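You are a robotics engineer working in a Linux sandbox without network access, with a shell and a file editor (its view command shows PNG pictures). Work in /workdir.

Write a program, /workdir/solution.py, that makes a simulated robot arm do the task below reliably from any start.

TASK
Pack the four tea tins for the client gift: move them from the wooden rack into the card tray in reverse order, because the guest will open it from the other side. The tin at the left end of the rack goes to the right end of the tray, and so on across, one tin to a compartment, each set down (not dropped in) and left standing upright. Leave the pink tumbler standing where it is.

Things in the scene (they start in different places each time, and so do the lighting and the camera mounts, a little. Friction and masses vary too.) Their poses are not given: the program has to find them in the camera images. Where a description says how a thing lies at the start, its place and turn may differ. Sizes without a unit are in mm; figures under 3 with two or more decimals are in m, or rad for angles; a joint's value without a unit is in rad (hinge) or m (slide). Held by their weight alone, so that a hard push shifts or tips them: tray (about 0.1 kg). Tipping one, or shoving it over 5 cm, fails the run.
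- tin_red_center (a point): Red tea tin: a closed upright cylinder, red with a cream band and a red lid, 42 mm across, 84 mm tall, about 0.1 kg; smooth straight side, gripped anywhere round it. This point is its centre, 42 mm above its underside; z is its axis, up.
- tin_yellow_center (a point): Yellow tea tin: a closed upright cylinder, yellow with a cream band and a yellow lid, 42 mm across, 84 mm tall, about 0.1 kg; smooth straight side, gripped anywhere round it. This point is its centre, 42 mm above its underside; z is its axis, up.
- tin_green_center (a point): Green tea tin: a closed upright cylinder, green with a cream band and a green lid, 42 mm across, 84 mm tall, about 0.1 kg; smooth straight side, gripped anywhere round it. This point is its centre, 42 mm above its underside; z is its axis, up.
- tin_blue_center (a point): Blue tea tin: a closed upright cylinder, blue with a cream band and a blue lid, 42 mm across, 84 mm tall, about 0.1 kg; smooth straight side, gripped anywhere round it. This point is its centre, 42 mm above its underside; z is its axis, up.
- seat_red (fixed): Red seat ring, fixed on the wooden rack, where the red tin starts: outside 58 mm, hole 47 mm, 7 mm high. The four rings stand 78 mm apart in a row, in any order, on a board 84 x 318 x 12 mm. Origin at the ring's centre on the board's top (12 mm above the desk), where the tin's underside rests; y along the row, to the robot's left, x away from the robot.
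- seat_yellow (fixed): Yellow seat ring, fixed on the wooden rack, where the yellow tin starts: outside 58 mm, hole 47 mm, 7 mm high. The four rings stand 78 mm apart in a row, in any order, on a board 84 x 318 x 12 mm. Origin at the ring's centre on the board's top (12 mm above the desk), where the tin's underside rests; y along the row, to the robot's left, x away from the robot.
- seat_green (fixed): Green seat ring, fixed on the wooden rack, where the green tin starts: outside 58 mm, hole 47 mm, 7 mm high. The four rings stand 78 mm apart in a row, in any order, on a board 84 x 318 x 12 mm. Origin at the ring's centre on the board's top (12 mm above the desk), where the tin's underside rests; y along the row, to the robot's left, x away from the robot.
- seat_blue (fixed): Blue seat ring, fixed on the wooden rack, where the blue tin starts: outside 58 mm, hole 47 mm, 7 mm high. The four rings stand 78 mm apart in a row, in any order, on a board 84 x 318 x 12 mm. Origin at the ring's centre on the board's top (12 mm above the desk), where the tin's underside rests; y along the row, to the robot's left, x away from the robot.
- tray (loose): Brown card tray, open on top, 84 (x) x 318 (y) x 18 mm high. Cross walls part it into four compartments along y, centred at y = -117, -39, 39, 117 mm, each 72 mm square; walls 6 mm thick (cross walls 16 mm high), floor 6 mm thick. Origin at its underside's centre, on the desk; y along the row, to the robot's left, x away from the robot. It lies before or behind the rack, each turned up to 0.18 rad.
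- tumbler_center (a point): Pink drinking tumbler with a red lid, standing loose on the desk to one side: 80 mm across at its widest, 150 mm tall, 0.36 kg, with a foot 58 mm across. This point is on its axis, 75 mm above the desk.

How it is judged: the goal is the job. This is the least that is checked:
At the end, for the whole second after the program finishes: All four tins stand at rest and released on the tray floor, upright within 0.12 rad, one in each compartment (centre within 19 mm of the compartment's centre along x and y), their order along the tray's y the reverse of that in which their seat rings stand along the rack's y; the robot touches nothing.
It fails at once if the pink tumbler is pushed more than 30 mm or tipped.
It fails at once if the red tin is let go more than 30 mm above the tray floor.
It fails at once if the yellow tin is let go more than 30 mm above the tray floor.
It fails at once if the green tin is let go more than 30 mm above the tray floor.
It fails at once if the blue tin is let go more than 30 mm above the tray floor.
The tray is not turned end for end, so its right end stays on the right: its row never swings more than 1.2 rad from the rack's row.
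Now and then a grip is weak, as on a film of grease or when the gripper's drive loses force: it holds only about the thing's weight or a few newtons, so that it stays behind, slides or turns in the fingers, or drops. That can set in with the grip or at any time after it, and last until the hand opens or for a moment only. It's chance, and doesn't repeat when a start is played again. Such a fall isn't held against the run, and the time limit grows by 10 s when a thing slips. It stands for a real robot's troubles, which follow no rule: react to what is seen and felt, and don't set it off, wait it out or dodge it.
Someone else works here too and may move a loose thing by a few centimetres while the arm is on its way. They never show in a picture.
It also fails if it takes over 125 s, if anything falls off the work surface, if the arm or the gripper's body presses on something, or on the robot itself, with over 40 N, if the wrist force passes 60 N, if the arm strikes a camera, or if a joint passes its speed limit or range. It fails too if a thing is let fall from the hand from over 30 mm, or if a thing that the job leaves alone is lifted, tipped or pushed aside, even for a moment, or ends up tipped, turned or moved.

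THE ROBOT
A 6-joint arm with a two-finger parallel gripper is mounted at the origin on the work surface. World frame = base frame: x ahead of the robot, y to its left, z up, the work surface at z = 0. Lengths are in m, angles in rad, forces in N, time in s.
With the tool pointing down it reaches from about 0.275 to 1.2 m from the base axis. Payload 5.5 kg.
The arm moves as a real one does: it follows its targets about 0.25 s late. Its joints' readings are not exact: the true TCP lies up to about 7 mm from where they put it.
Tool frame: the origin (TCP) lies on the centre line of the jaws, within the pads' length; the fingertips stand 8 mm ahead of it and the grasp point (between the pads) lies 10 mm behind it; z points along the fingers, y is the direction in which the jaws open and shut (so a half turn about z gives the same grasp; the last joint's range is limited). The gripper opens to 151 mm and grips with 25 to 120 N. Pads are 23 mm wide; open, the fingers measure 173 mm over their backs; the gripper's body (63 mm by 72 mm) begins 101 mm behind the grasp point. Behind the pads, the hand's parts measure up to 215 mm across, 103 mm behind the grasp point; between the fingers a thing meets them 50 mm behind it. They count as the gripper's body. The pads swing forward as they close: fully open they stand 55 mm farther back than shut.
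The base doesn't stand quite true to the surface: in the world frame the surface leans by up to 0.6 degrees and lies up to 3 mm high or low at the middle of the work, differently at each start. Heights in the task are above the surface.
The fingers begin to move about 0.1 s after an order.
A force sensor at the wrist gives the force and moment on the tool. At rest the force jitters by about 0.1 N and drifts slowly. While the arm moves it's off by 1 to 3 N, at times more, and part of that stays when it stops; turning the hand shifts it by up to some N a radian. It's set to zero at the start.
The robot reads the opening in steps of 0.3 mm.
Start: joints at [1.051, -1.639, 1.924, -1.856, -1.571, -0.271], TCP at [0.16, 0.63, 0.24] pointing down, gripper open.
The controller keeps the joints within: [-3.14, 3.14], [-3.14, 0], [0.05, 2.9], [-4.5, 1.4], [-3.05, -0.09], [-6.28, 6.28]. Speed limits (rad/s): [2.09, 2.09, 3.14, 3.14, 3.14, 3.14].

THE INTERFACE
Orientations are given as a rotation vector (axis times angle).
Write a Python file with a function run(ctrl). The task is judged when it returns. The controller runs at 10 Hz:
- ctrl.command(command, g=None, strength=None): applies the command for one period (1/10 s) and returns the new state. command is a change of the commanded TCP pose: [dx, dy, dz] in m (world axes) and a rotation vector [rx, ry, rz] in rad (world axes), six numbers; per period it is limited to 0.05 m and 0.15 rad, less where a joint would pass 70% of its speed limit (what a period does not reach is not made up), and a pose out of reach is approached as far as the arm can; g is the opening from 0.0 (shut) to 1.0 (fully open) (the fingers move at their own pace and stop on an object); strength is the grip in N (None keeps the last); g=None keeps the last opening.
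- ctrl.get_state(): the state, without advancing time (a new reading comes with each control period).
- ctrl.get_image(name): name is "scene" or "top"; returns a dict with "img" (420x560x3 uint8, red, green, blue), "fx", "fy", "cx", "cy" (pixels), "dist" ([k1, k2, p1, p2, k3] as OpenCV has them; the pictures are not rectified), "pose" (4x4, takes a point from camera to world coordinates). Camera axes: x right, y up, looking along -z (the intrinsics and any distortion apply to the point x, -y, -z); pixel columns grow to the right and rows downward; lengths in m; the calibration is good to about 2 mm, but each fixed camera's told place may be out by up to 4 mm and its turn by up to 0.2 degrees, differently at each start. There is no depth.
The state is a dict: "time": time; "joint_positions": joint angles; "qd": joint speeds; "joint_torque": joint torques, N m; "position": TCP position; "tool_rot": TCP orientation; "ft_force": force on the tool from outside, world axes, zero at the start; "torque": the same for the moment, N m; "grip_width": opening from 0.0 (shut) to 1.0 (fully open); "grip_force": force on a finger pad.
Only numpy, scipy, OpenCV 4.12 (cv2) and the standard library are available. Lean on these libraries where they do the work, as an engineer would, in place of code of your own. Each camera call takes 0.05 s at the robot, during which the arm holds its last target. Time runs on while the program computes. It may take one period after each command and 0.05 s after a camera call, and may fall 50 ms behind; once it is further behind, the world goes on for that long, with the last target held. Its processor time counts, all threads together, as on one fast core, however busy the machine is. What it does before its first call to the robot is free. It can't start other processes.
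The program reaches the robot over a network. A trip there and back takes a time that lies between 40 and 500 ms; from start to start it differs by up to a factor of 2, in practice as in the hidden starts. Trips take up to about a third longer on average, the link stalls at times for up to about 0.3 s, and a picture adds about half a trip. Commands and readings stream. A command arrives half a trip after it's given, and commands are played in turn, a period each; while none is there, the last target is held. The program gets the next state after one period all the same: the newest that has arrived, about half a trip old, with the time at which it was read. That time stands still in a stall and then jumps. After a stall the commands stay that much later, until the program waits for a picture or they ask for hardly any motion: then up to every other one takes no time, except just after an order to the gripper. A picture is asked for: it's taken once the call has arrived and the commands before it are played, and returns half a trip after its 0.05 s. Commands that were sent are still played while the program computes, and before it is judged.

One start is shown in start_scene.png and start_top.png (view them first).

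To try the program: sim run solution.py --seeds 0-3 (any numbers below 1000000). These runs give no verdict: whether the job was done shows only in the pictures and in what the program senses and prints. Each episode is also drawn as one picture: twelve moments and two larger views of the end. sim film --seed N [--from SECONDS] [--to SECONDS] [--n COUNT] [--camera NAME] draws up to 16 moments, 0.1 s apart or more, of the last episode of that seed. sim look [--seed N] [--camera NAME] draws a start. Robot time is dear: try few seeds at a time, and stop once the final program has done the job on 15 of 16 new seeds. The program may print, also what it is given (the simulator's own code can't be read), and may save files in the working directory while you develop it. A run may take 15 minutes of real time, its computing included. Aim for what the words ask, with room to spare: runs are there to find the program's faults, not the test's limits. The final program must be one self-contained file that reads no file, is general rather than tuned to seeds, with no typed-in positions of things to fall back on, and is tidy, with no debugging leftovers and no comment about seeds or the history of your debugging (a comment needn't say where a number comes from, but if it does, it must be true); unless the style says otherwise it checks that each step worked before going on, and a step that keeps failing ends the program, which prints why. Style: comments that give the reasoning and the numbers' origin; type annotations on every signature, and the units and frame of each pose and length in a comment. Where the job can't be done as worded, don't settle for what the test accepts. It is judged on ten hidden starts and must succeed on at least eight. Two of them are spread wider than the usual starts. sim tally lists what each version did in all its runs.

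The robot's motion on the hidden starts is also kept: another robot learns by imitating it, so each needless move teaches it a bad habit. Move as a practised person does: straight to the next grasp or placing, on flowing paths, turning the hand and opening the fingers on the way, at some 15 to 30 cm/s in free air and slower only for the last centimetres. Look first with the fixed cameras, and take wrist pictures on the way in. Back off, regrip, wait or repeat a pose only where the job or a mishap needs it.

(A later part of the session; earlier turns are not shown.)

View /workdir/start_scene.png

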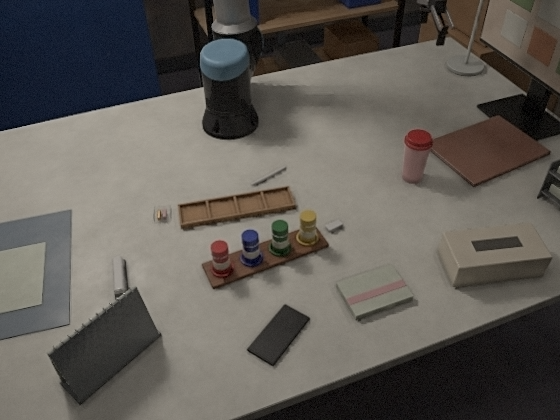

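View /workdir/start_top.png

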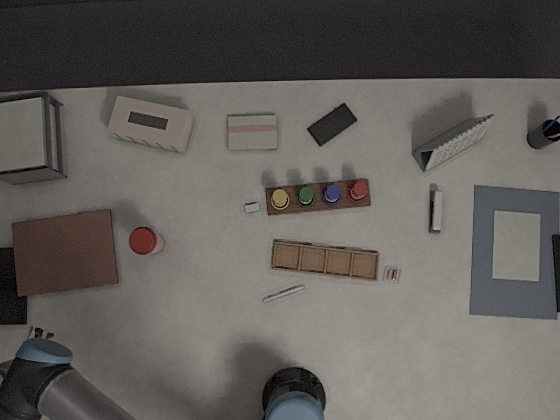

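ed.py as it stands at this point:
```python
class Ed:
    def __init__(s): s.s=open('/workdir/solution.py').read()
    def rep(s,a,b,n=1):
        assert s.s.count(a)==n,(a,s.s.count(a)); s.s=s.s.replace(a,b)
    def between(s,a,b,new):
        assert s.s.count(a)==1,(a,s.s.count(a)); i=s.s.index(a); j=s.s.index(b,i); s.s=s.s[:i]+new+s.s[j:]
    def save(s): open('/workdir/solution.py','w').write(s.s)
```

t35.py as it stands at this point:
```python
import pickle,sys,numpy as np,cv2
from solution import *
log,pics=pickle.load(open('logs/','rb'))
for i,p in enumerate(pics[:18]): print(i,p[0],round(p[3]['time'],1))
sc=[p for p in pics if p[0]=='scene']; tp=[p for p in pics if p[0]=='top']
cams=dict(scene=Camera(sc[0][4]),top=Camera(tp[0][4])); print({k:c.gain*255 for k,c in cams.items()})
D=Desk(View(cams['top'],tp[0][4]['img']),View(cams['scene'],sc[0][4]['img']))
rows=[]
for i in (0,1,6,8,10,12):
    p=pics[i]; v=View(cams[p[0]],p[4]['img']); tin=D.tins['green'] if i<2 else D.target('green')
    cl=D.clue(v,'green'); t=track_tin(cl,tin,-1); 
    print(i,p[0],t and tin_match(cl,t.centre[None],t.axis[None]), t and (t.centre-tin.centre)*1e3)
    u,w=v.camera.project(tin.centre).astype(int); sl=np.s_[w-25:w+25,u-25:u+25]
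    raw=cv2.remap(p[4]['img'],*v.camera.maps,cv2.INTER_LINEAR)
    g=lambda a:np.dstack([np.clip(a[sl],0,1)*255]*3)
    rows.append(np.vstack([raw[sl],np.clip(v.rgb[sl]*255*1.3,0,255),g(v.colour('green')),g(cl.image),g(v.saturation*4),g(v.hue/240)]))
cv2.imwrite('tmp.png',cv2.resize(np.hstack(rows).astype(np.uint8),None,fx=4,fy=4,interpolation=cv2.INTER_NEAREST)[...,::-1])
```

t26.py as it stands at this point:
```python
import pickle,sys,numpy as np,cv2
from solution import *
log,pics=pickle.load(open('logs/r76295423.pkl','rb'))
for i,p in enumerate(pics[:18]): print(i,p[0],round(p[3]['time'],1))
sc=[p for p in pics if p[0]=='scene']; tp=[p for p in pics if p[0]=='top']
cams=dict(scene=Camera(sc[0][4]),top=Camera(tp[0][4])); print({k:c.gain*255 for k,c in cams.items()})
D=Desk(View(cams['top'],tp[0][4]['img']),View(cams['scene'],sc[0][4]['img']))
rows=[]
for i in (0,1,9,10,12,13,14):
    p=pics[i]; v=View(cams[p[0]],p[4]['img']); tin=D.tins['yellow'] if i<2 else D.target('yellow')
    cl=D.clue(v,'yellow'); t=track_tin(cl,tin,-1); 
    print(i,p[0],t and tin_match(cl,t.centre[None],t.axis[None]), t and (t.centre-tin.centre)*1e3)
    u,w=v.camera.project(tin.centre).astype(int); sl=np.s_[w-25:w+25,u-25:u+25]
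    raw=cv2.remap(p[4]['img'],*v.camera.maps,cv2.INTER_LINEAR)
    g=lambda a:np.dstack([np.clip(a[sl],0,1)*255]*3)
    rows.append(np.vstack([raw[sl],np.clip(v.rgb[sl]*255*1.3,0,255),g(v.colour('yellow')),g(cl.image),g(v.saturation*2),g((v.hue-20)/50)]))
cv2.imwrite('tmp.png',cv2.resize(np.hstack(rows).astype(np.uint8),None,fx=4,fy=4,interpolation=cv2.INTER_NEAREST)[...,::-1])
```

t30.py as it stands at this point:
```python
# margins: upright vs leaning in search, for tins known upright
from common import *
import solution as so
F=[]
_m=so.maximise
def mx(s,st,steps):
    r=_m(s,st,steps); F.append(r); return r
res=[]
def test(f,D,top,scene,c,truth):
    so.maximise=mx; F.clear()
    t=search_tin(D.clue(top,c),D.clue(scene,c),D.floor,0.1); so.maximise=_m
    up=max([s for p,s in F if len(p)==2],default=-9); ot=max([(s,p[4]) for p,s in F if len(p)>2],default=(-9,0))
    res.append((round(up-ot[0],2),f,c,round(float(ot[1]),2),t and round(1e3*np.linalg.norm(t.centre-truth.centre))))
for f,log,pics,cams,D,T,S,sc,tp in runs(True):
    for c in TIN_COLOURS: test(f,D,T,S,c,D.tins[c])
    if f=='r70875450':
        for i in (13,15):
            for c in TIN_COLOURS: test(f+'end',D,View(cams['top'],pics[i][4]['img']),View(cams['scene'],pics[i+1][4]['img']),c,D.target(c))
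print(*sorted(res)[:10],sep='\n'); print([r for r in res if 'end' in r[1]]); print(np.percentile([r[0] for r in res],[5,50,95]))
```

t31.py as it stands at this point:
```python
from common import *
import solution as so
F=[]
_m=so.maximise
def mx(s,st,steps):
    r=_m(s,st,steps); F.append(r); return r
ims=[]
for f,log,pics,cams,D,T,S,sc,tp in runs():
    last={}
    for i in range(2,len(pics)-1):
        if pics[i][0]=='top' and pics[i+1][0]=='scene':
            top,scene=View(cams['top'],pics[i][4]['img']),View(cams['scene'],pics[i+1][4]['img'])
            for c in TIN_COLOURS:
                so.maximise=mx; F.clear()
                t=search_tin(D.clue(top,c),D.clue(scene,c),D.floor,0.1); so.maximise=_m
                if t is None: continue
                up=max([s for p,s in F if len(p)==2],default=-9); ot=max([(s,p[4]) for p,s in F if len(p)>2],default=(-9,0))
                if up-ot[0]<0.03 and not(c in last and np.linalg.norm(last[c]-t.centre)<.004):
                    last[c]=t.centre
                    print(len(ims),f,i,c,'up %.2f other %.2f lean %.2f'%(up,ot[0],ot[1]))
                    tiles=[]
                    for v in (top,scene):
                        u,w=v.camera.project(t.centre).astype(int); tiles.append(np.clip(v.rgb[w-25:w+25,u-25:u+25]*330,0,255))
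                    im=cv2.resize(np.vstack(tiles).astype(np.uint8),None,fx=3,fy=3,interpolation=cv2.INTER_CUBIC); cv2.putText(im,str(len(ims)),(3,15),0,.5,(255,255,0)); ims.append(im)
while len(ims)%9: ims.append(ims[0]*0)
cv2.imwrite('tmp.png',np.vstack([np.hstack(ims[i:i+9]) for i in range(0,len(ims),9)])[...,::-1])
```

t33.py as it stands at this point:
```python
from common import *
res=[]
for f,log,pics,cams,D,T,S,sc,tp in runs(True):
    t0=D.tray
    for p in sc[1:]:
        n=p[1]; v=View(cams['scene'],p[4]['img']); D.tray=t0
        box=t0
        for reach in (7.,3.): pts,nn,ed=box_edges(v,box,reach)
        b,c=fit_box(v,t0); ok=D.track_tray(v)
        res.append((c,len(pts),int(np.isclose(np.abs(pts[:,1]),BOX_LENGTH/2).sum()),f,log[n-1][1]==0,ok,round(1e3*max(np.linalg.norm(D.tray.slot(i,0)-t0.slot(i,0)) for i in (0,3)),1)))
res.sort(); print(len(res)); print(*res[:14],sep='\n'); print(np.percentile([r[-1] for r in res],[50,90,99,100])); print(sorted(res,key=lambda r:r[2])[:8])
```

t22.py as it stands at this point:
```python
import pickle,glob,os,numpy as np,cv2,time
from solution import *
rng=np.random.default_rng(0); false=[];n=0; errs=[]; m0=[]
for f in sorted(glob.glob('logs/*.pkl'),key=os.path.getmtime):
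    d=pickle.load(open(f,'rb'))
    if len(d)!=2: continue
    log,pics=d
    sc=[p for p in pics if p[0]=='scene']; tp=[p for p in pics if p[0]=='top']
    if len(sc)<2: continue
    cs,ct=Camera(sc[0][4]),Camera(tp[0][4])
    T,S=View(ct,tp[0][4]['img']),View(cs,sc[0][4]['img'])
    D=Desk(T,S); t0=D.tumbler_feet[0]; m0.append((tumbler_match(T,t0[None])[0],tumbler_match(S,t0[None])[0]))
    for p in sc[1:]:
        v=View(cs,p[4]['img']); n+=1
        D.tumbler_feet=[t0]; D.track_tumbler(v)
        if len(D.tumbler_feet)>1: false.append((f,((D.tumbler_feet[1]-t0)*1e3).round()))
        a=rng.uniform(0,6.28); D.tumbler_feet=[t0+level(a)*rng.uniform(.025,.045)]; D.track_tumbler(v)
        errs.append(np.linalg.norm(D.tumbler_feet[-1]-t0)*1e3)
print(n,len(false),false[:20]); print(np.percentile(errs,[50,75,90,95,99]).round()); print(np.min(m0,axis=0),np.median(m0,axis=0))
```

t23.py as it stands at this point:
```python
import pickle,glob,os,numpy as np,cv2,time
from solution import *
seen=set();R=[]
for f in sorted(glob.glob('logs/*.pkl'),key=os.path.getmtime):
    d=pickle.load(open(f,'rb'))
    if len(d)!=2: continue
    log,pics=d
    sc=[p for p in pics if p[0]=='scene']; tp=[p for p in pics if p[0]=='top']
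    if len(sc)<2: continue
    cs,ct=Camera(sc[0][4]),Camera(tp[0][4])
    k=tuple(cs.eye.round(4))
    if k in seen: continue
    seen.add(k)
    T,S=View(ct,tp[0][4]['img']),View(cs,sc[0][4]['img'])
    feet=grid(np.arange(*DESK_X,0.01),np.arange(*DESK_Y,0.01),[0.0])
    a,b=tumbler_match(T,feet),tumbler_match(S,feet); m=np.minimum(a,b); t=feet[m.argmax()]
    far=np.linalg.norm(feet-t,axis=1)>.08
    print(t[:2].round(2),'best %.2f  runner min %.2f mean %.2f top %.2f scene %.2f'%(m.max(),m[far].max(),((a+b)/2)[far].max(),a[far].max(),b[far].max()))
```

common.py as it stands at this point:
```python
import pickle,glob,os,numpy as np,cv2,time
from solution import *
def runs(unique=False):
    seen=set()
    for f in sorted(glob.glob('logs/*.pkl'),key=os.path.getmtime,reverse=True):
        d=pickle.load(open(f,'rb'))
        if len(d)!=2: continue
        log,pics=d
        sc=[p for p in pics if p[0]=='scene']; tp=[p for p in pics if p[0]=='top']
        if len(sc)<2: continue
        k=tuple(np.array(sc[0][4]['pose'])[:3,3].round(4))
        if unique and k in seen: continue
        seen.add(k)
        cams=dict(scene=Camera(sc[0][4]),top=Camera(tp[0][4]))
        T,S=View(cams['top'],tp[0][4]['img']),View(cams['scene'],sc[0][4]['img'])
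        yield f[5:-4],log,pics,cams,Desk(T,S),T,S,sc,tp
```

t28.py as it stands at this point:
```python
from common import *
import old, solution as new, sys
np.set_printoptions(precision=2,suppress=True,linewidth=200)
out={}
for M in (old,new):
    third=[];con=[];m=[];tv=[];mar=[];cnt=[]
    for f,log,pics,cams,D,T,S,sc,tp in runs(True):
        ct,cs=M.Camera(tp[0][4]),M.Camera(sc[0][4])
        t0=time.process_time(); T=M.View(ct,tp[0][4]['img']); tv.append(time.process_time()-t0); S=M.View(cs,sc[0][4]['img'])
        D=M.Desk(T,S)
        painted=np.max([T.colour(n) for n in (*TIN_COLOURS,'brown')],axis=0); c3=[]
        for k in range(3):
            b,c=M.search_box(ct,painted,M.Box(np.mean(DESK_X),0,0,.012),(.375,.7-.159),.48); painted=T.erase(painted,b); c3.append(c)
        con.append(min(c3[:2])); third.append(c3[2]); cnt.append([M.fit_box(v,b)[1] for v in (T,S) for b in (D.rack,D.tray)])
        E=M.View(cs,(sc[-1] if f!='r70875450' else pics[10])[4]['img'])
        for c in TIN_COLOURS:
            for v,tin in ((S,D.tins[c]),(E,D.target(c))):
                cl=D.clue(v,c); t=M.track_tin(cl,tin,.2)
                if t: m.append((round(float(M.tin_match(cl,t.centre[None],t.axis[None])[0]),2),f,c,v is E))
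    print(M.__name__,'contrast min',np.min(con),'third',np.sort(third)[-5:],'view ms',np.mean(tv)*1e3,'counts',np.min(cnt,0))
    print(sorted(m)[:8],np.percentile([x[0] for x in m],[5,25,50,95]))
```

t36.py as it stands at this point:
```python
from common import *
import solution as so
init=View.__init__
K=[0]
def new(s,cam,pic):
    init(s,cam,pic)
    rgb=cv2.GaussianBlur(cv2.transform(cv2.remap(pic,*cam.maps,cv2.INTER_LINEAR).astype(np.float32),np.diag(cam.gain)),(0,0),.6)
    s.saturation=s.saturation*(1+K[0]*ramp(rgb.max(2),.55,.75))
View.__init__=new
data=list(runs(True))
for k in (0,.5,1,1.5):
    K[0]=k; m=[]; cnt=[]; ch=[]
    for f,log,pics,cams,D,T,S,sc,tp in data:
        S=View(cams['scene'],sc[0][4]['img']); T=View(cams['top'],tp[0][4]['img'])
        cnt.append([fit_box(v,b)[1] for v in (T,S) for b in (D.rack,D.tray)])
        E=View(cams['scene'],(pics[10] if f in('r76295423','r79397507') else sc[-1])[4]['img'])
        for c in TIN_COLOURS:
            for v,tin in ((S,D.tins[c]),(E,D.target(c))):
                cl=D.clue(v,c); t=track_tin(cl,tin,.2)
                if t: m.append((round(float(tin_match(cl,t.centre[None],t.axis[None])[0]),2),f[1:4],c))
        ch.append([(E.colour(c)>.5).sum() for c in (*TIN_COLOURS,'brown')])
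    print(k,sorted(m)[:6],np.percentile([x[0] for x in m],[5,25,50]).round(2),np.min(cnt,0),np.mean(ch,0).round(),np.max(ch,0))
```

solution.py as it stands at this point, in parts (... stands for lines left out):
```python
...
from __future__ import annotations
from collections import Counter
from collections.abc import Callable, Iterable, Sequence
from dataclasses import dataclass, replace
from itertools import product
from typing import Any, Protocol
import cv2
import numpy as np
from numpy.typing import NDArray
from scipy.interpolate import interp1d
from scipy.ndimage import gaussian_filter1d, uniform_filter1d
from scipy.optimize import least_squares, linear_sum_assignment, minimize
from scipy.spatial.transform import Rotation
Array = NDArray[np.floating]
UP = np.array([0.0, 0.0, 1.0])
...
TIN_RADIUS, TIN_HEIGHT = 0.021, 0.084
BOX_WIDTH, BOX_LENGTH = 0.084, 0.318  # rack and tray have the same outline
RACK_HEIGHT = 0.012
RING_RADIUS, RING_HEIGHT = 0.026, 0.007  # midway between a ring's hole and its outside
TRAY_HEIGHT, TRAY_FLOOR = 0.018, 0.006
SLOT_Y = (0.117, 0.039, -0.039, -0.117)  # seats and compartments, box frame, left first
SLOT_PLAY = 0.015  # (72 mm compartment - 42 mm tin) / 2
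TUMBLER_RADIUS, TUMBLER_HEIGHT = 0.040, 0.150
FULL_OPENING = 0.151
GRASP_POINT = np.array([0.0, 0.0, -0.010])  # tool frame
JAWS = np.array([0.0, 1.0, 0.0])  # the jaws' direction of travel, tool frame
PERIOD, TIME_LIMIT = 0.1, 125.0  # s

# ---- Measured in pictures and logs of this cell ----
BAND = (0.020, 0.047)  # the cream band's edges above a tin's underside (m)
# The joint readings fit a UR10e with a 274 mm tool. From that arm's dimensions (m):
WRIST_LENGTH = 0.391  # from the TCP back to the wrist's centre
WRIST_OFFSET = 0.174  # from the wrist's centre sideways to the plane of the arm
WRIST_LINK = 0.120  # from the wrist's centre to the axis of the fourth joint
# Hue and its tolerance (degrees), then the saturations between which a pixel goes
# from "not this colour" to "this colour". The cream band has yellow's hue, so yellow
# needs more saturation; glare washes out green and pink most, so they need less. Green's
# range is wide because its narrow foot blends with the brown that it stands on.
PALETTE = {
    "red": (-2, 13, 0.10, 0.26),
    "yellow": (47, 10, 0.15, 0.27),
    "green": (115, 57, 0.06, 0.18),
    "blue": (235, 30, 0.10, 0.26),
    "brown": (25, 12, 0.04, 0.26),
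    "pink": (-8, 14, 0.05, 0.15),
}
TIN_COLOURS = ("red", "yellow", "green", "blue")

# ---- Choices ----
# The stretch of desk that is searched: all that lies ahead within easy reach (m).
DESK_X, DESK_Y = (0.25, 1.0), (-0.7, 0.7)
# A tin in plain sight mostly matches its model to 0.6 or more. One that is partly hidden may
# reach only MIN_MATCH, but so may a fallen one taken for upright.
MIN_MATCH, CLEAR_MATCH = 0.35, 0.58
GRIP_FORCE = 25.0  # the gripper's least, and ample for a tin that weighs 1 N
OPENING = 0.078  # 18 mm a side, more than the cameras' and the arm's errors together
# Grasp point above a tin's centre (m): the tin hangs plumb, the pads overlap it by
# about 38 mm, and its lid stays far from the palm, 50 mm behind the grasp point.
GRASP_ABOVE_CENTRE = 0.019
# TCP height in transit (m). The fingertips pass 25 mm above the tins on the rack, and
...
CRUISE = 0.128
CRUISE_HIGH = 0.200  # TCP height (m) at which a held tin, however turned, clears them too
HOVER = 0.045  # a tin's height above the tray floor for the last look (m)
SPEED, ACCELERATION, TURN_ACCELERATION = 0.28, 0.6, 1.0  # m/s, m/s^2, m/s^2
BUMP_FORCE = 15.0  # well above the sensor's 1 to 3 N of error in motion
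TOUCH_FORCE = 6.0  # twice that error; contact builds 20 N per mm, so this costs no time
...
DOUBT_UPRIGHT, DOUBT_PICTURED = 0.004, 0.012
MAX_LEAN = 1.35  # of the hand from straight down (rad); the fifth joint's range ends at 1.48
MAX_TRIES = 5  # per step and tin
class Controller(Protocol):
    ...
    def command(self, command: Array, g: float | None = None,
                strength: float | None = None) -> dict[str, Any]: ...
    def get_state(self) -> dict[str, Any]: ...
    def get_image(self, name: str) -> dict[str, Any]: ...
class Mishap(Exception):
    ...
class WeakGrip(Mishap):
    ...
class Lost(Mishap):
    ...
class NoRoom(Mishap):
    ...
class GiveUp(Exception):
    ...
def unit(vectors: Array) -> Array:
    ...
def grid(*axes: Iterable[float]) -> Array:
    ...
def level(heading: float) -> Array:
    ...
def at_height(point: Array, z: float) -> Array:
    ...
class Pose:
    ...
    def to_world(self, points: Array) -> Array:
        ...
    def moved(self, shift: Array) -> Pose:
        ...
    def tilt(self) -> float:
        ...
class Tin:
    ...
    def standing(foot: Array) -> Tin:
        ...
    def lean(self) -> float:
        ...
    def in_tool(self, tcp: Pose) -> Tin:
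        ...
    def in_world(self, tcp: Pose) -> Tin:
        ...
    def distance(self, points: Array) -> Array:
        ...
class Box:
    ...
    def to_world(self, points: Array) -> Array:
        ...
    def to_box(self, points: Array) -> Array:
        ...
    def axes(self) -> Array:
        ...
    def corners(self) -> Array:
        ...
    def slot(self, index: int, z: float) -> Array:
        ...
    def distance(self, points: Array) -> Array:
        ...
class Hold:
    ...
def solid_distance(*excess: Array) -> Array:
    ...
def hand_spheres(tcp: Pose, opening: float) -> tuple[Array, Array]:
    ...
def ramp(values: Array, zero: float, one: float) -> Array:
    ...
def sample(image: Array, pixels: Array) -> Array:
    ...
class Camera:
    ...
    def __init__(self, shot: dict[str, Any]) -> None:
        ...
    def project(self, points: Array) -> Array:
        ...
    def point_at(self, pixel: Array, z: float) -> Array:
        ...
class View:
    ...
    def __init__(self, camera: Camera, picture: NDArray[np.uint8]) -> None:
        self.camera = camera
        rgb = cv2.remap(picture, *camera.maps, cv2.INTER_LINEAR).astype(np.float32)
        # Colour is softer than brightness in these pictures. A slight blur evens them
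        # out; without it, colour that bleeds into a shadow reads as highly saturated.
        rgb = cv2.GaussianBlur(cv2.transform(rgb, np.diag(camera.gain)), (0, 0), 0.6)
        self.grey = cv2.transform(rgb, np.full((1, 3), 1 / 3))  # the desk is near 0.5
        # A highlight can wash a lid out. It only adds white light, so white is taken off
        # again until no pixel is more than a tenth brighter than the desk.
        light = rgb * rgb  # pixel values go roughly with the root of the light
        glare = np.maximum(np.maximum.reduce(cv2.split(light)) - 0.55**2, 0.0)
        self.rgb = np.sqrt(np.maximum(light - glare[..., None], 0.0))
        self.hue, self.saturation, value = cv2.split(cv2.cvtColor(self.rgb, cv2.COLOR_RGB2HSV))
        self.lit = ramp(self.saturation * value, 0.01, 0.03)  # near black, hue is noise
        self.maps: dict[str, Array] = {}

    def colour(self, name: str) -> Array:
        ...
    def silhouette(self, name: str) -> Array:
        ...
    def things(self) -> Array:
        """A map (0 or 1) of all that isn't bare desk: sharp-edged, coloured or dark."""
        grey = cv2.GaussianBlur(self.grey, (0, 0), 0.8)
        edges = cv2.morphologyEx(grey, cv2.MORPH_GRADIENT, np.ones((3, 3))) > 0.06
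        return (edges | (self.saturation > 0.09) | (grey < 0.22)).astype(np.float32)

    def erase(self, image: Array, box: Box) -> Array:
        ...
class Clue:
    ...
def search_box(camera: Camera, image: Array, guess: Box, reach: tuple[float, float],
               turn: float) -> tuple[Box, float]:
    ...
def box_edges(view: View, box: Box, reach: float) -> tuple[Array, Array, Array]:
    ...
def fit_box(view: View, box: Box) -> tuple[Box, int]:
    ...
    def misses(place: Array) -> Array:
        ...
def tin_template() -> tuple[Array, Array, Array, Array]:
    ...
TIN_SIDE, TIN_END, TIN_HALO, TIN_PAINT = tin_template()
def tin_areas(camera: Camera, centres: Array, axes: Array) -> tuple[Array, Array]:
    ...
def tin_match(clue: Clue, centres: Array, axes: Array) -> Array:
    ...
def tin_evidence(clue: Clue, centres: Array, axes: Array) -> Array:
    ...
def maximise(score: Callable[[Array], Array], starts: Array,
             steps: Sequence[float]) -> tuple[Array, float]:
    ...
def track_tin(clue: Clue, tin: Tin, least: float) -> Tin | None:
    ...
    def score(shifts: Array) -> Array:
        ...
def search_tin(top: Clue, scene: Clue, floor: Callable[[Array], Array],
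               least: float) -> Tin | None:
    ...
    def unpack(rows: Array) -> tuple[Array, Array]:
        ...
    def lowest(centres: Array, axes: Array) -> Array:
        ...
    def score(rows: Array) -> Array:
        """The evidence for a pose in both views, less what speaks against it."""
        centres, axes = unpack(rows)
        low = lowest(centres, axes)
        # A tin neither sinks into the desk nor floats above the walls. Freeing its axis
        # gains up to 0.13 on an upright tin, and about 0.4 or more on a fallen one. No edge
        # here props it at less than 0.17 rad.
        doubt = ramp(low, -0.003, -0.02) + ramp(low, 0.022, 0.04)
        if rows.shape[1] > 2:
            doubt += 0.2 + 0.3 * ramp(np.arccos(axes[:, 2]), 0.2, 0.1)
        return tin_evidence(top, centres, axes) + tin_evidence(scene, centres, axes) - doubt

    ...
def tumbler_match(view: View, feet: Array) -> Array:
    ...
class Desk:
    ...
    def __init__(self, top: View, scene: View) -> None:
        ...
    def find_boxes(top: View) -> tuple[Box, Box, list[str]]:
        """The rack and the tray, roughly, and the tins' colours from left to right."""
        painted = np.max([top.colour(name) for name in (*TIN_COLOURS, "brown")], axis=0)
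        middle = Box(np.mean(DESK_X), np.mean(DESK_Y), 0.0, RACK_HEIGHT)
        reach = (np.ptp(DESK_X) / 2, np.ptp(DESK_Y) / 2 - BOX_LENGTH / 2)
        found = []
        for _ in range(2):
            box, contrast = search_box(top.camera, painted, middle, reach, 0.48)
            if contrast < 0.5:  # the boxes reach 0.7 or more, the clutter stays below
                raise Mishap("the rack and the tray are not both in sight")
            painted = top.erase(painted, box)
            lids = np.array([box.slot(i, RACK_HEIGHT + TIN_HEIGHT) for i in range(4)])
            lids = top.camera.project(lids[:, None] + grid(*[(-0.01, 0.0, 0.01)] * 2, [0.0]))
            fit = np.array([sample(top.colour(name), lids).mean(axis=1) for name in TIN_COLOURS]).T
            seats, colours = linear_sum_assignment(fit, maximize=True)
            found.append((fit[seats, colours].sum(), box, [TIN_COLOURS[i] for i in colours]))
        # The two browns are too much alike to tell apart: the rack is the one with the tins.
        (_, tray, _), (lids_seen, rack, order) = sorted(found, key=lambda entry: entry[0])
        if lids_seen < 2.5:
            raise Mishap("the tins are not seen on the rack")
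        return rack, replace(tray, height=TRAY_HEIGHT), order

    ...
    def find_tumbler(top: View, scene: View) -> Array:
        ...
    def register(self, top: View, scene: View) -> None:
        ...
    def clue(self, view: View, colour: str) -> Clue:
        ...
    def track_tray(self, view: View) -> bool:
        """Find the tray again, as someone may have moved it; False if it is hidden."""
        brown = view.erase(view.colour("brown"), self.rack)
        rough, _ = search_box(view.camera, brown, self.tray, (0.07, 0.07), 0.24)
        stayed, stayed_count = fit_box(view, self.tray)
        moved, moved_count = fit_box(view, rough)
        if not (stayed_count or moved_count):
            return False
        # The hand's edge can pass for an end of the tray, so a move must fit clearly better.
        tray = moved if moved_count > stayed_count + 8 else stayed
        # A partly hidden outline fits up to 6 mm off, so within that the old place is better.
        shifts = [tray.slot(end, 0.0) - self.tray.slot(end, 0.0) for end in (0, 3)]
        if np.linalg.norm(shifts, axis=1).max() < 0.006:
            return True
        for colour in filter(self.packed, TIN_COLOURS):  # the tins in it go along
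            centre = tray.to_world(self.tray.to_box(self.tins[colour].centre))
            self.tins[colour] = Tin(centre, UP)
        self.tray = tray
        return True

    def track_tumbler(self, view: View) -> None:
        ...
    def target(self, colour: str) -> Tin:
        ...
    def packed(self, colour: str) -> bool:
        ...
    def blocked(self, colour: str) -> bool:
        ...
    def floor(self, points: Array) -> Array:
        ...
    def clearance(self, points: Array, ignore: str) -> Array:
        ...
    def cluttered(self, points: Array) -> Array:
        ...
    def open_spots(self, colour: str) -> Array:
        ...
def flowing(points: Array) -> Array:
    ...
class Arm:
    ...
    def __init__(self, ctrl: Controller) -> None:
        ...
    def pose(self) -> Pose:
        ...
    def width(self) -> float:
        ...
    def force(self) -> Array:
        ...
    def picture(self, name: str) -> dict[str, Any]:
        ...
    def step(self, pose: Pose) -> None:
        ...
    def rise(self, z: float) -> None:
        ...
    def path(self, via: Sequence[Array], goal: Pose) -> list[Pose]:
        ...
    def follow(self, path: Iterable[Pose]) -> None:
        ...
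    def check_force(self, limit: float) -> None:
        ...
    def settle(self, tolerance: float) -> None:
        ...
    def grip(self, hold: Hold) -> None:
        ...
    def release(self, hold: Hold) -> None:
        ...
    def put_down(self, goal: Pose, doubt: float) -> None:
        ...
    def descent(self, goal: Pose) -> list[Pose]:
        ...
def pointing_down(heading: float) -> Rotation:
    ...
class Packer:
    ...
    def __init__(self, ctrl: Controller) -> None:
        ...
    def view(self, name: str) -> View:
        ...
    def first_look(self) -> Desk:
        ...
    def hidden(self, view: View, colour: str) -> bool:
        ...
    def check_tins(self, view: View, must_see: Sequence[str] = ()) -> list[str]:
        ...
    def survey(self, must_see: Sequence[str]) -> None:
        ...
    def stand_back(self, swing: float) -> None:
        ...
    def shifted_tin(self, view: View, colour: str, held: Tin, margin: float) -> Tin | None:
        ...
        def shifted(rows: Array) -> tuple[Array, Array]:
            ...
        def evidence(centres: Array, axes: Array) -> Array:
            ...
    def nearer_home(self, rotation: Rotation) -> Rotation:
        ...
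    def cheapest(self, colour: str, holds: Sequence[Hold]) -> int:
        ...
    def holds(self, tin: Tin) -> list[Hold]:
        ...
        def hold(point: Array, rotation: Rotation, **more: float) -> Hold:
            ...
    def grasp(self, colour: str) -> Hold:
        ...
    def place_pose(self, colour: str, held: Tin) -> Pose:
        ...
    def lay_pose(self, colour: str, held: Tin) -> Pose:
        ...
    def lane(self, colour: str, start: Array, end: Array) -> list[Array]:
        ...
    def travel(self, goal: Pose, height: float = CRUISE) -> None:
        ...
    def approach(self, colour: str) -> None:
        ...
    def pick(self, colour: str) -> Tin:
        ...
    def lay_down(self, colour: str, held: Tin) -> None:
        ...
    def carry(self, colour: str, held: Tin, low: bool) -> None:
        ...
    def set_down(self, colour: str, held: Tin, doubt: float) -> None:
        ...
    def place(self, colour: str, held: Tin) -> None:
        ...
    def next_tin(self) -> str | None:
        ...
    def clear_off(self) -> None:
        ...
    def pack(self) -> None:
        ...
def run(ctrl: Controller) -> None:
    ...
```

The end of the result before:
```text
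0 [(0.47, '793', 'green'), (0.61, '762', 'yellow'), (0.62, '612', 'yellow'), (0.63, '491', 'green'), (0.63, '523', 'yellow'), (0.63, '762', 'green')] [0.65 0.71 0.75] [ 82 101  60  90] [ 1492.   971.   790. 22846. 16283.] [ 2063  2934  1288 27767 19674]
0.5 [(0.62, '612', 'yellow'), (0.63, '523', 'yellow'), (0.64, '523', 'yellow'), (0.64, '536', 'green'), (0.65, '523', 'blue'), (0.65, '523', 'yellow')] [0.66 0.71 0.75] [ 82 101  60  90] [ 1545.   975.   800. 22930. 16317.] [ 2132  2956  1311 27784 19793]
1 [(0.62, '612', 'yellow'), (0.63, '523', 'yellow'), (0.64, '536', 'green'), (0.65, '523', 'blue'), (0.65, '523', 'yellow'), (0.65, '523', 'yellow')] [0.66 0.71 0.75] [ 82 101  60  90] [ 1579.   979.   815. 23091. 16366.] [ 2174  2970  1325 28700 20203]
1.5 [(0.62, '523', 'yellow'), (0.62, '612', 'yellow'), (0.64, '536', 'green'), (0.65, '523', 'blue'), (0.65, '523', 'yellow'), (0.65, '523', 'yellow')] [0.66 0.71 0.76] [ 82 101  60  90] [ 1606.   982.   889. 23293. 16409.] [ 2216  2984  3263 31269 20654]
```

```bash
cd /workdir && cp solution.py v_glare1.py && python3 - <<'P'
from ed import Ed
e=Ed()
e.between('''        rgb = cv2.GaussianBlur(cv2.transform(rgb, np.diag''','''        self.maps: dict[str, Array]''','''        self.rgb = cv2.GaussianBlur(cv2.transform(rgb, np.diag(camera.gain)), (0, 0), 0.6)
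        self.hue, saturation, value = cv2.split(cv2.cvtColor(self.rgb, cv2.COLOR_RGB2HSV))
        # A highlight leaves a lid its hue but only about a quarter of its saturation. It
        # shows as a brightness well above the desk's 0.5, and is made up for.
        self.saturation = saturation * (1 + 2.5 * ramp(value, 0.55, 0.75))
        self.lit = ramp(saturation * value, 0.01, 0.03)  # near black, hue is noise
''')
e.rep('''        grey = cv2.GaussianBlur(self.grey, (0, 0), 0.8)
''','''        grey = cv2.GaussianBlur(self.rgb.mean(axis=2), (0, 0), 0.8)  # the desk is near 0.5
''')
e.save()
P
sed -i 's/for k in (0,.5,1,1.5)/for k in (0,)/' t36.py; python3 t36.py; python3 t35.py | tail -6; python3 t26.py | tail -7
```

View /workdir/tmp.png

```text
0 [(0.62, '612', 'yellow'), (0.64, '523', 'yellow'), (0.64, '536', 'green'), (0.65, '523', 'blue'), (0.65, '523', 'yellow'), (0.65, '523', 'yellow')] [0.66 0.71 0.76] [ 82 101  60  90] [ 1606.   979.   814. 23223. 16395.] [ 2215  2978  1328 28843 20303]
0 top [0.92350628] [-1.56571198 -1.44458771  0.        ]
1 scene [0.74219557] [-0.65423584  0.73352051  0.        ]
6 scene [0.7046707] [-0.76519775  1.97946167  0.        ]
8 scene [0.67014402] [-0.48193359  2.99707031  0.        ]
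10 scene [0.71143543] [-0.9719553   2.47730827  0.        ]
12 scene [0.71832289] [-0.67272949  2.25201416  0.        ]
0 top [0.81034847] [-3.25634766  0.21386719  0.        ]
1 scene [0.68144995] [ 1.46777344 -0.93164062  0.        ]
9 scene [0.46504952] [ 3.01611328 -2.81542969  0.        ]
10 scene [0.6798573] [-0.5791626  -1.07437134  0.        ]
12 scene [0.68642871] [-1.74206543 -0.82653809  0.        ]
13 top [0.8013062] [-1.49505615 -2.05554199  0.        ]
14 scene [0.67791359] [-1.20172119  0.06170654  0.        ]
```

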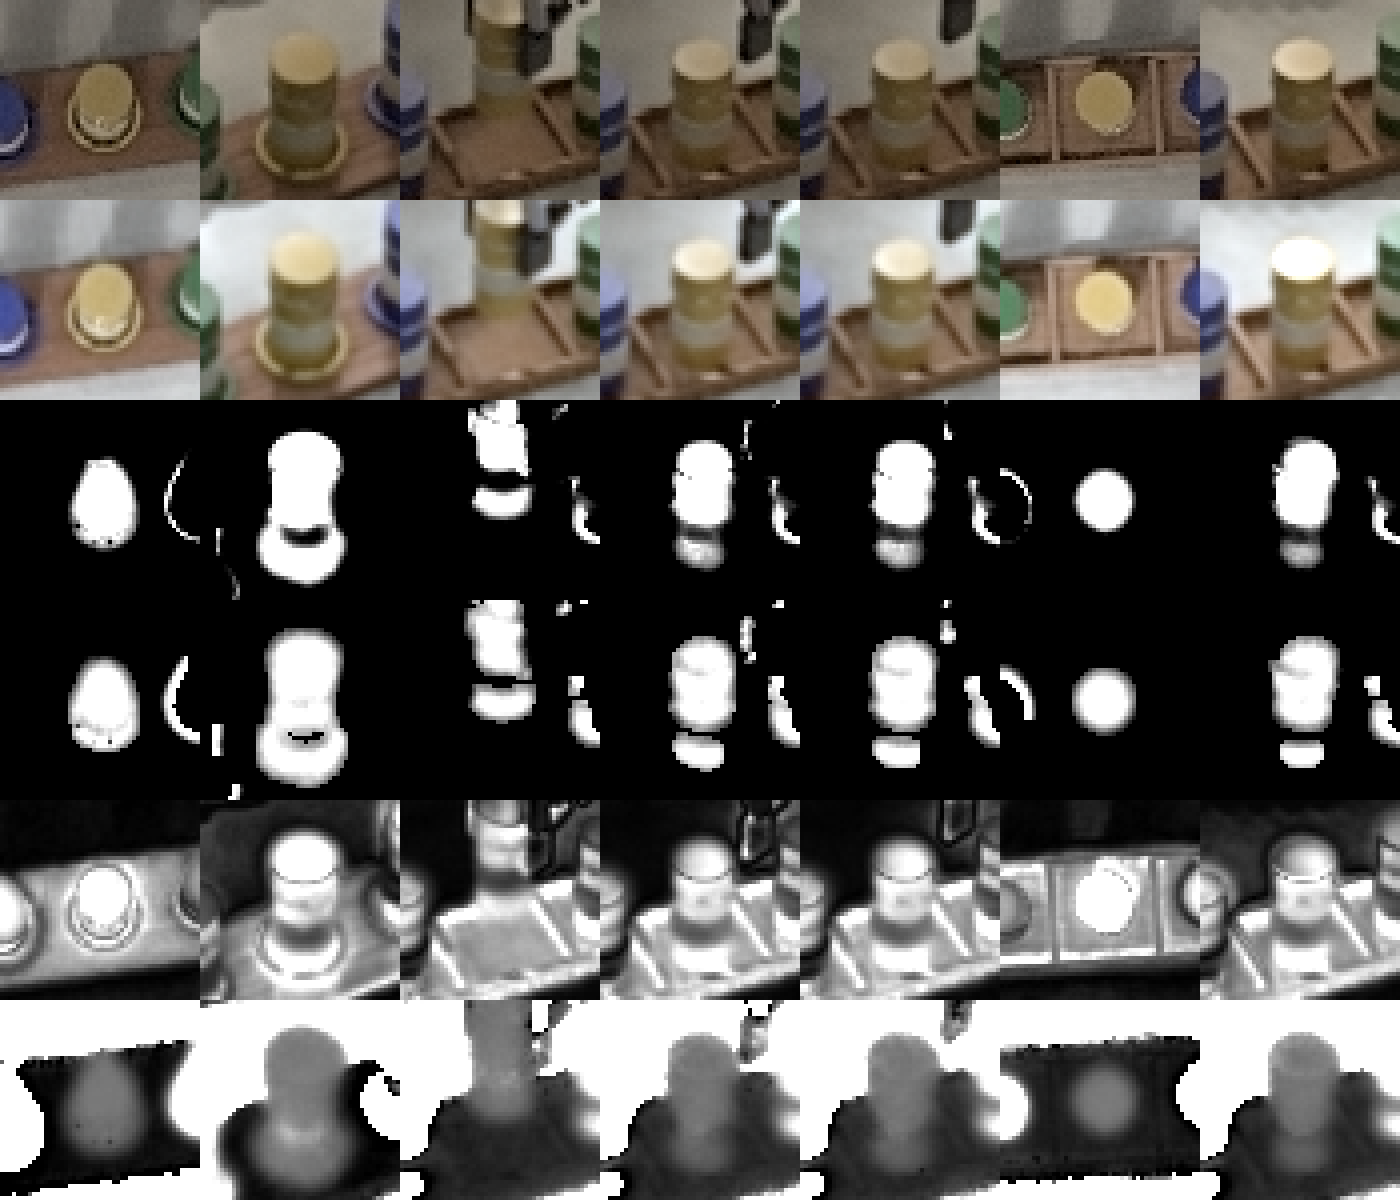

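```bash
cd /workdir && (python3 t30.py | cut -c1-160 | head -5 > o1 & python3 t31.py > o2 & python3 t32.py | head -6 > o3 & python3 t33.py | cut -c1-150 | sed -n '1,6p;16p' > o4 & python3 t22.py > o5 & python3 t24.py > o6 & python3 t23.py | awk '{print $(NF-2),$NF,$(NF-4)}' | sort | tail -3 > o7; wait); tail -n 50 o1 o2 o3 o4 o5 o6 o7
python3 - <<'P'
import os; os.chdir('/workdir'); import sys; sys.path.insert(0,'.')
from common import *
import sol_dbg_backup as old
d=[]
for f,log,pics,cams,D,T,S,sc,tp in runs(True):
    a,b=tp[0][4],sc[0][4]; O=old.Desk(old.View(old.Camera(a),a['img']),old.View(old.Camera(b),b['img']))
    d.append((round(float(D.clutter.mean()-O.clutter.mean()),3),round(1e3*max(np.linalg.norm(p.slot(i,0)-q.slot(i,0)) for i in (0,3) for p,q in ((D.rack,O.rack),(D.tray,O.tray))),1)))
print(np.max(d,0))
P
```

```text
==> o1 <==
(np.float64(0.1), 'r65338851', 'yellow', 0.31, 2)
(np.float64(0.11), 'r52378438', 'green', 0.21, 2)
(np.float64(0.13), 'r59773982', 'yellow', 0.29, 1)
(np.float64(0.13), 'r65338851', 'green', 3.26, 2)
(np.float64(0.14), 'r49167963', 'green', 0.2, 1)

==> o2 <==
0 r70875450 20 yellow up -0.17 other 0.43 lean 1.64
1 r70875450 27 yellow up -0.02 other 0.09 lean 1.52
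2 r64675437 8 red up -0.00 other 0.62 lean 1.66
3 r64663833 4 yellow up 0.16 other 0.14 lean 1.59
4 r64663833 4 green up 0.03 other 0.07 lean 0.83
5 r64663833 6 red up -0.13 other 0.61 lean 1.56
6 r61262313 6 blue up -0.14 other 0.36 lean 1.48
7 r61244109 6 yellow up -0.14 other 0.32 lean 1.62
8 r60702406 4 red up 0.16 other 0.71 lean 1.56
9 r60067423 6 green up -0.10 other 0.48 lean 1.53
10 r59773982 4 red up -0.13 other 0.56 lean 1.27
11 r59773982 4 yellow up 0.11 other 0.11 lean 0.81
12 r59773982 6 green up 0.00 other 0.10 lean 0.82
13 r59759083 6 red up -0.03 other 0.37 lean 1.53
14 r59698722 6 green up -0.12 other 0.29 lean 1.53
15 r59418202 6 green up -0.17 other 0.38 lean 1.49
16 r59394451 6 blue up -0.05 other 0.44 lean 1.33
17 r59168129 8 blue up -0.04 other 0.24 lean 1.40
18 r56537720 10 yellow up 0.01 other 0.57 lean 1.48
19 r56125771 8 green up -9.00 other 0.61 lean 1.57
20 r55916793 8 green up 0.03 other 0.24 lean 1.24
21 r55916793 10 green up -9.00 other 0.51 lean 1.44
22 r55916793 12 green up -9.00 other 0.50 lean 1.60
23 r55840254 8 blue up -0.01 other 0.75 lean 1.65
24 r55481508 4 red up -9.00 other 0.66 lean 1.57
25 r55481508 6 red up -0.18 other 0.72 lean 1.53
26 r53774907 10 green up 0.19 other 0.27 lean 1.15
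27 r53618755 8 green up -0.17 other 0.43 lean 1.62
28 r53601523 8 yellow up 0.13 other 0.44 lean 1.49
29 r46064508 16 green up 0.21 other 0.57 lean 1.39

==> o3 <==
146
(0.073, 'r46197726', 'red', 0.19, -6, 0.01)
(0.069, 'r49167347', 'red', 0.2, -6, 0.04)
(0.059, 'r49157444', 'red', 0.34, 1, 0.13)
(0.053, 'r46192190', 'red', 0.31, 1, 0.19)
(0.049, 'r52781829', 'red', 0.16, -5, 0.01)

==> o4 <==
344
(52, 90, 16, 'r53601523', False, True, np.float64(0.0))
(55, 75, 20, 'r61244109', False, True, np.float64(0.0))
(57, 81, 21, 'r53601523', False, True, np.float64(0.0))
(57, 83, 22, 'r52781829', True, True, np.float64(0.0))
(58, 76, 12, 'r53601523', False, True, np.float64(0.0))
[0.  0.  0.  6.3]

==> o5 <==
589 0 []
[ 7. 10. 13. 28. 34.]
[0.92242473 0.9784632 ] [0.9605053 0.9964158]

==> o6 <==
same {'ok': 29} [0. 0.] 0.64
dark {'ok': 29} [ 1.7 20. ] 0.57
bright {'ok': 29} [ 0.3 10. ] 0.64
warm {'ok': 29} [ 0.2 10. ] 0.64
cool {'ok': 29} [0.3 0. ] 0.65
gam {'ok': 29} [ 1.2 10. ] 0.41
gam2 {'ok': 29} [ 3.7 14.1] 0.55
noise {'ok': 28, 'the outlines of the rack and the tray are not clear': 1} [ 7.6 20. ] 0.47
pale {'ok': 29} [ 1.1 10. ] 0.4

==> o7 <==
0.60 0.67 0.46
0.60 0.67 0.49
0.65 0.61 0.45
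[0.071 0.7  ]
```

```bash
cd /workdir && python3 - <<'P'
from ed import Ed
e=Ed()
e.between('''        # A tin neither sinks into''','''        doubt = ramp(low''','''        # A tin neither sinks into the desk nor floats above the walls. Freeing its axis
        # gains about 0.1 even on an upright tin, against 0.3 or more on a fallen one, and
        # no edge here props it at less than 0.17 rad.
''')
e.rep('''        return (edges | (self.saturation > 0.09) | (grey < 0.22)).astype(np.float32)
''','''        coloured = np.ptp(self.rgb, axis=2) > 0.09 * self.rgb.max(axis=2)
        return (edges | coloured | (grey < 0.22)).astype(np.float32)
''')
e.between('''# Hue and its tolerance (degrees)''','''PALETTE = {''','''# Hue and its tolerance (degrees), then the saturations between which a pixel goes
# from "not this colour" to "this colour". The cream band has yellow's hue, so yellow
# needs more saturation; green and pink are the palest paints, so they need less. Green's
# range of hue is wide because its narrow foot blends with the brown that it stands on.
''')
e.between('''# A tin in plain sight mostly''','''MIN_MATCH, CLEAR_MATCH =''','''# A tin in plain sight matches its model to 0.6 or more. One that is partly hidden may
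# reach only MIN_MATCH, but a fallen one taken for upright often passes that too.
''')
e.rep("# the boxes reach 0.7 or more, the clutter stays below","# the boxes reach about 0.7 or more, other things 0.4")
e.rep('''        """Find the tray again, as someone may have moved it; False if it is hidden."""''','''        """Find the tray again, as someone may have moved it; False if it is hidden.

        The search covers 70 mm and 0.24 rad, ample for a move of a few centimetres.
        """''')
e.save()
P
awk 'length>100{print FNR": "length}' solution.py; python3 t28.py | tail -2 | cut -c1-150; sed -n '905,1130p' solution.py
```

```text
solution contrast min 0.6924583911895752 third [0.32 0.32 0.35 0.36 0.39] view ms 6.580509896552092 counts [ 82 101  60  90]
[(0.62, 'r61262313', 'yellow', True), (0.64, 'r52389534', 'yellow', False), (0.64, 'r53618755', 'green', True), (0.65, 'r52315574', 'yellow', True), (
            if np.linalg.norm(self.pose.position - self.target.position) < tolerance:
                return
            self.step(self.target)
            self.check_force(BUMP_FORCE)
        self.target = self.pose  # the controller dropped part of a move and won't make it up
        raise Mishap("the arm did not reach its target")

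    def grip(self, hold: Hold) -> None:
        """Close on a tin and check that it is held firmly, across its full span."""
        free = self.force
        self.opening = 0.0
        for _ in range(20):
            before, width = self.state["time"], self.width
            self.step(self.target)
            stopped = self.state["time"] > before and abs(self.width - width) < 0.0007
            if stopped and self.width < hold.opening - 0.003:
                break
        width, force = self.width, self.state["grip_force"]
        if abs(width - hold.span) > 0.005:
            self.release(hold)
            raise Lost(f"the jaws stopped {width * 1000:.0f} mm apart")
        if force < GRIP_FORCE / 2:
            self.release(hold)
            raise WeakGrip("the grip was weak")
        # Jaws that are off centre push the tin against its ring, with about 4 N per mm
        # beyond the ring's play. That shows the arm's error against the cameras.
        jaws = self.target.rotation.apply(JAWS)
        shift = -jaws * np.clip((self.force - free) @ jaws / 4000, -0.004, 0.004)
        self.offset = self.offset + shift
        self.target = self.target.moved(shift)
        self.hold = replace(hold, pose=self.target)

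    def release(self, hold: Hold) -> None:
        """Open the jaws at the hold's pose, and wait until they are clear of the tin."""
        self.hold, self.opening = None, hold.opening
        for _ in range(20):
            self.step(hold.pose)
            if self.width > hold.span + 0.004:
                return
        raise GiveUp("the gripper does not open")

    def put_down(self, goal: Pose, doubt: float) -> None:
        """Lower the held tin until it is felt to land, and let go. It should land at the
        goal, give or take `doubt` (m) in height.

        The arm is stiff and its readings are late, so two things keep the force low. The
        last stretch is a creep in which the target leads the arm by only 2.5 mm. And over
        the last 18 mm the pads' squeeze is eased to 40%, a grip of about 10 N: a tin that
        lands early then slides in them at some 20 N, where a full grip holds past 60 N.
        """
        hold, lead, free, floor = self.hold, 0.0025, self.force[2], goal.position[2]
        squeeze = max(hold.span - self.width, 0.0009)  # at 25 N it reads 0.9 mm or more
        eased = hold.span - 0.4 * squeeze
        path = self.descent(goal.moved(UP * (doubt - lead)))
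        landed = False
        for tick in range(len(path) + 80):
            creep = UP * min(self.pose.position[2] - lead - self.target.position[2], 0.0)
            pose = path[tick] if tick < len(path) else self.target.moved(creep)
            if pose.position[2] < floor + 0.018:
                self.opening = eased
            self.step(pose)
            landed = self.force[2] - free > TOUCH_FORCE
            if landed or self.pose.position[2] < floor - doubt - lead:
                break
        height = self.pose.position[2]
        if height > floor + doubt + lead:
            self.opening = 0.0
            self.rise(floor + HOVER)
            raise Mishap("it stopped short, perhaps on a wall")
        if not landed:  # a tin sliding in a weak grip lands without pushing back
            print("No landing was felt; the next picture will tell how the tin stands.")
        self.release(replace(hold, pose=Pose(at_height(goal.position, height), goal.rotation)))

    def descent(self, goal: Pose) -> list[Pose]:
        """The path down to a goal, with any sideways correction made before the last 35 mm."""
        drop = self.target.position[2] - goal.position[2]
        return self.path([goal.position + UP * min(drop, 0.035)], goal)


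# --------------------------------------------------------------------------------- job


def pointing_down(heading: float) -> Rotation:
    """The hand straight down, its jaws travelling along a heading (rad from world x)."""
    jaws = level(heading)
    return Rotation.from_matrix(np.column_stack([np.cross(jaws, -UP), jaws, -UP]))


class Packer:
    """Plans and carries out the job."""

    def __init__(self, ctrl: Controller) -> None:
        self.arm = Arm(ctrl)
        self.cameras: dict[str, Camera] = {}
        self.desk = self.first_look()
        # The jaws stand 0.8 rad off the scene camera's line of sight: it then sees a held
        # tin between the fingers, and can tell a slide from an offset along the jaws. Of
        # the two such headings, the one more across the row keeps clear of the neighbours.
        rack = self.desk.rack
        x, y, _ = self.cameras["scene"].eye - (rack.x, rack.y, 0.0)
        self.heading = max(np.arctan2(y, x) + (-0.8, 0.8), key=lambda h: np.cos(h - rack.yaw))

    # ---- looking ----

    def view(self, name: str) -> View:
        """A fresh picture from a camera."""
        shot = self.arm.picture(name)
        if name not in self.cameras:
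            self.cameras[name] = Camera(shot)
        return View(self.cameras[name], shot["img"])

    def first_look(self) -> Desk:
        """Find everything before the arm moves into the cameras' way."""
        for _ in range(MAX_TRIES):
            try:
                return Desk(self.view("top"), self.view("scene"))
            except Mishap as mishap:
                reason = mishap
        raise GiveUp(reason)

    def hidden(self, view: View, colour: str) -> bool:
        """Whether the hand or other tins cover a good part of a tin in a view."""
        along = np.linspace(-0.032, 0.032, 5)[:, None]
        spines = {name: tin.centre + along * tin.axis for name, tin in self.desk.tins.items()}
        points = spines.pop(colour)
        centres, radii = hand_spheres(self.arm.pose, self.arm.width)
        centres = np.vstack([centres, *spines.values()])
        radii = np.append(radii, [TIN_RADIUS] * (len(centres) - len(radii)))
        sight = unit(view.camera.eye - points)[:, None]
        to_spheres = centres - points[:, None]
        in_front = np.sum(to_spheres * sight, axis=-1) > 0
        in_line = np.linalg.norm(np.cross(to_spheres, sight), axis=-1) < radii + TIN_RADIUS / 2
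        return bool((in_front & in_line).any(axis=1).sum() >= 2)

    def check_tins(self, view: View, must_see: Sequence[str] = ()) -> list[str]:
        """Update the tins in sight; forget and return those that aren't where they were.

        A hidden tin gets the benefit of the doubt, unless it is one that must be seen.
        """
        for colour, tin in list(self.desk.tins.items()):
            if colour not in must_see and self.hidden(view, colour):
                continue
            seen = track_tin(self.desk.clue(view, colour), tin,
                             CLEAR_MATCH if colour in must_see else MIN_MATCH)
            if seen is None:
                del self.desk.tins[colour]
            elif self.desk.packed(colour) or np.linalg.norm(seen.centre - tin.centre) > 0.009:
                # Otherwise the place from both cameras is better than this one's alone.
                self.desk.tins[colour] = seen
        return [colour for colour in TIN_COLOURS if colour not in self.desk.tins]

    def survey(self, must_see: Sequence[str]) -> None:
        """Find out where the tins are, moving the arm out of the picture only if need be."""
        scene = self.view("scene")
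        self.desk.track_tray(scene)
        missing = self.check_tins(scene, must_see)
        earlier: dict[str, Tin] = {}
        swings = [0.0, 0.8]  # of the base (rad), for the places to stand back to
        for _ in range(2 * MAX_TRIES):
            if not missing:
                return
            top, scene = self.view("top"), self.view("scene")
            self.desk.track_tray(scene)
            # With the hand away, only another tin can be in front, and a glimpse must do.
            least = CLEAR_MATCH if len(swings) == 2 else 0.1
            found = {}
            for colour in missing:
                clues = (self.desk.clue(view, colour) for view in (top, scene))
                if tin := search_tin(*clues, self.desk.floor, least):
                    found[colour] = tin
            for colour, tin in found.items():
                # A tin on its side may still be rolling: it must be seen twice in one place.
                still = colour in earlier and np.allclose(tin.centre, earlier[colour].centre,
                                                          atol=0.003)
                if tin.lean == 0 or still:
                    self.desk.tins[colour] = tin
            if len(found) < len(missing) and swings:
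                self.stand_back(swings.pop(0))
            earlier = found
            missing = [colour for colour in missing if colour not in self.desk.tins]
        if missing:
            raise GiveUp(f"the {missing[0]} tin cannot be found at rest")

    def stand_back(self, swing: float) -> None:
        """Draw the hand in towards the base, where the arm hides little from above, and
        swing it (rad) to the side that it isn't on."""
        x, y, _ = self.arm.target.position
        inward = level(np.arctan2(y, x) - np.copysign(swing, y))
        rotation = self.nearer_home(pointing_down(self.heading))
        self.travel(Pose(inward * 0.30 + UP * CRUISE_HIGH, rotation))  # the arm's limit is 0.275
        self.arm.settle(0.01)

    def shifted_tin(self, view: View, colour: str, held: Tin, margin: float) -> Tin | None:
        """The held tin (tool frame) if the view shows that it has shifted, else None.

        Between flat jaws it can slide along its axis and turn about theirs. That must
        explain the picture better, by `margin`, than the arm's error along the jaws does.
        """
        tcp, clue = self.arm.pose, self.desk.clue(view, colour)

        def shifted(rows: Array) -> tuple[Array, Array]:
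            """Centres (m) and axes in the tool frame for rows of slide (m) and turn (rad)."""
            turns = Rotation.from_rotvec(rows[:, 1:] * JAWS)
            centres = turns.apply(held.centre - rows[:, :1] * held.axis - GRASP_POINT)
            return centres + GRASP_POINT, turns.apply(held.axis)

        def evidence(centres: Array, axes: Array) -> Array:
            """The evidence for tins given in the tool frame."""
            return tin_evidence(clue, tcp.to_world(centres), tcp.rotation.apply(axes))

        offsets = np.linspace(-0.006, 0.006, 7)[:, None] * JAWS
        unmoved = evidence(held.centre + offsets, np.tile(held.axis, (len(offsets), 1))).max()
        starts = grid(np.arange(-0.015, 0.04, 0.005), np.linspace(-0.75, 0.75, 11))
        shift, moved = maximise(lambda rows: evidence(*shifted(rows)), starts, (0.003, 0.1))
        if moved < max(unmoved, 0.0) + margin:
            return None
        centres, axes = shifted(shift[None])
        return Tin(centres[0], axes[0])

    # ---- planning ----

    def nearer_home(self, rotation: Rotation) -> Rotation:
        """Of a grasp and its half turn, the one that keeps the last joint near mid-range."""
        if rotation.apply(JAWS) @ level(self.heading) >= 0:
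            return rotation
        return rotation * Rotation.from_rotvec(UP * np.pi)
```

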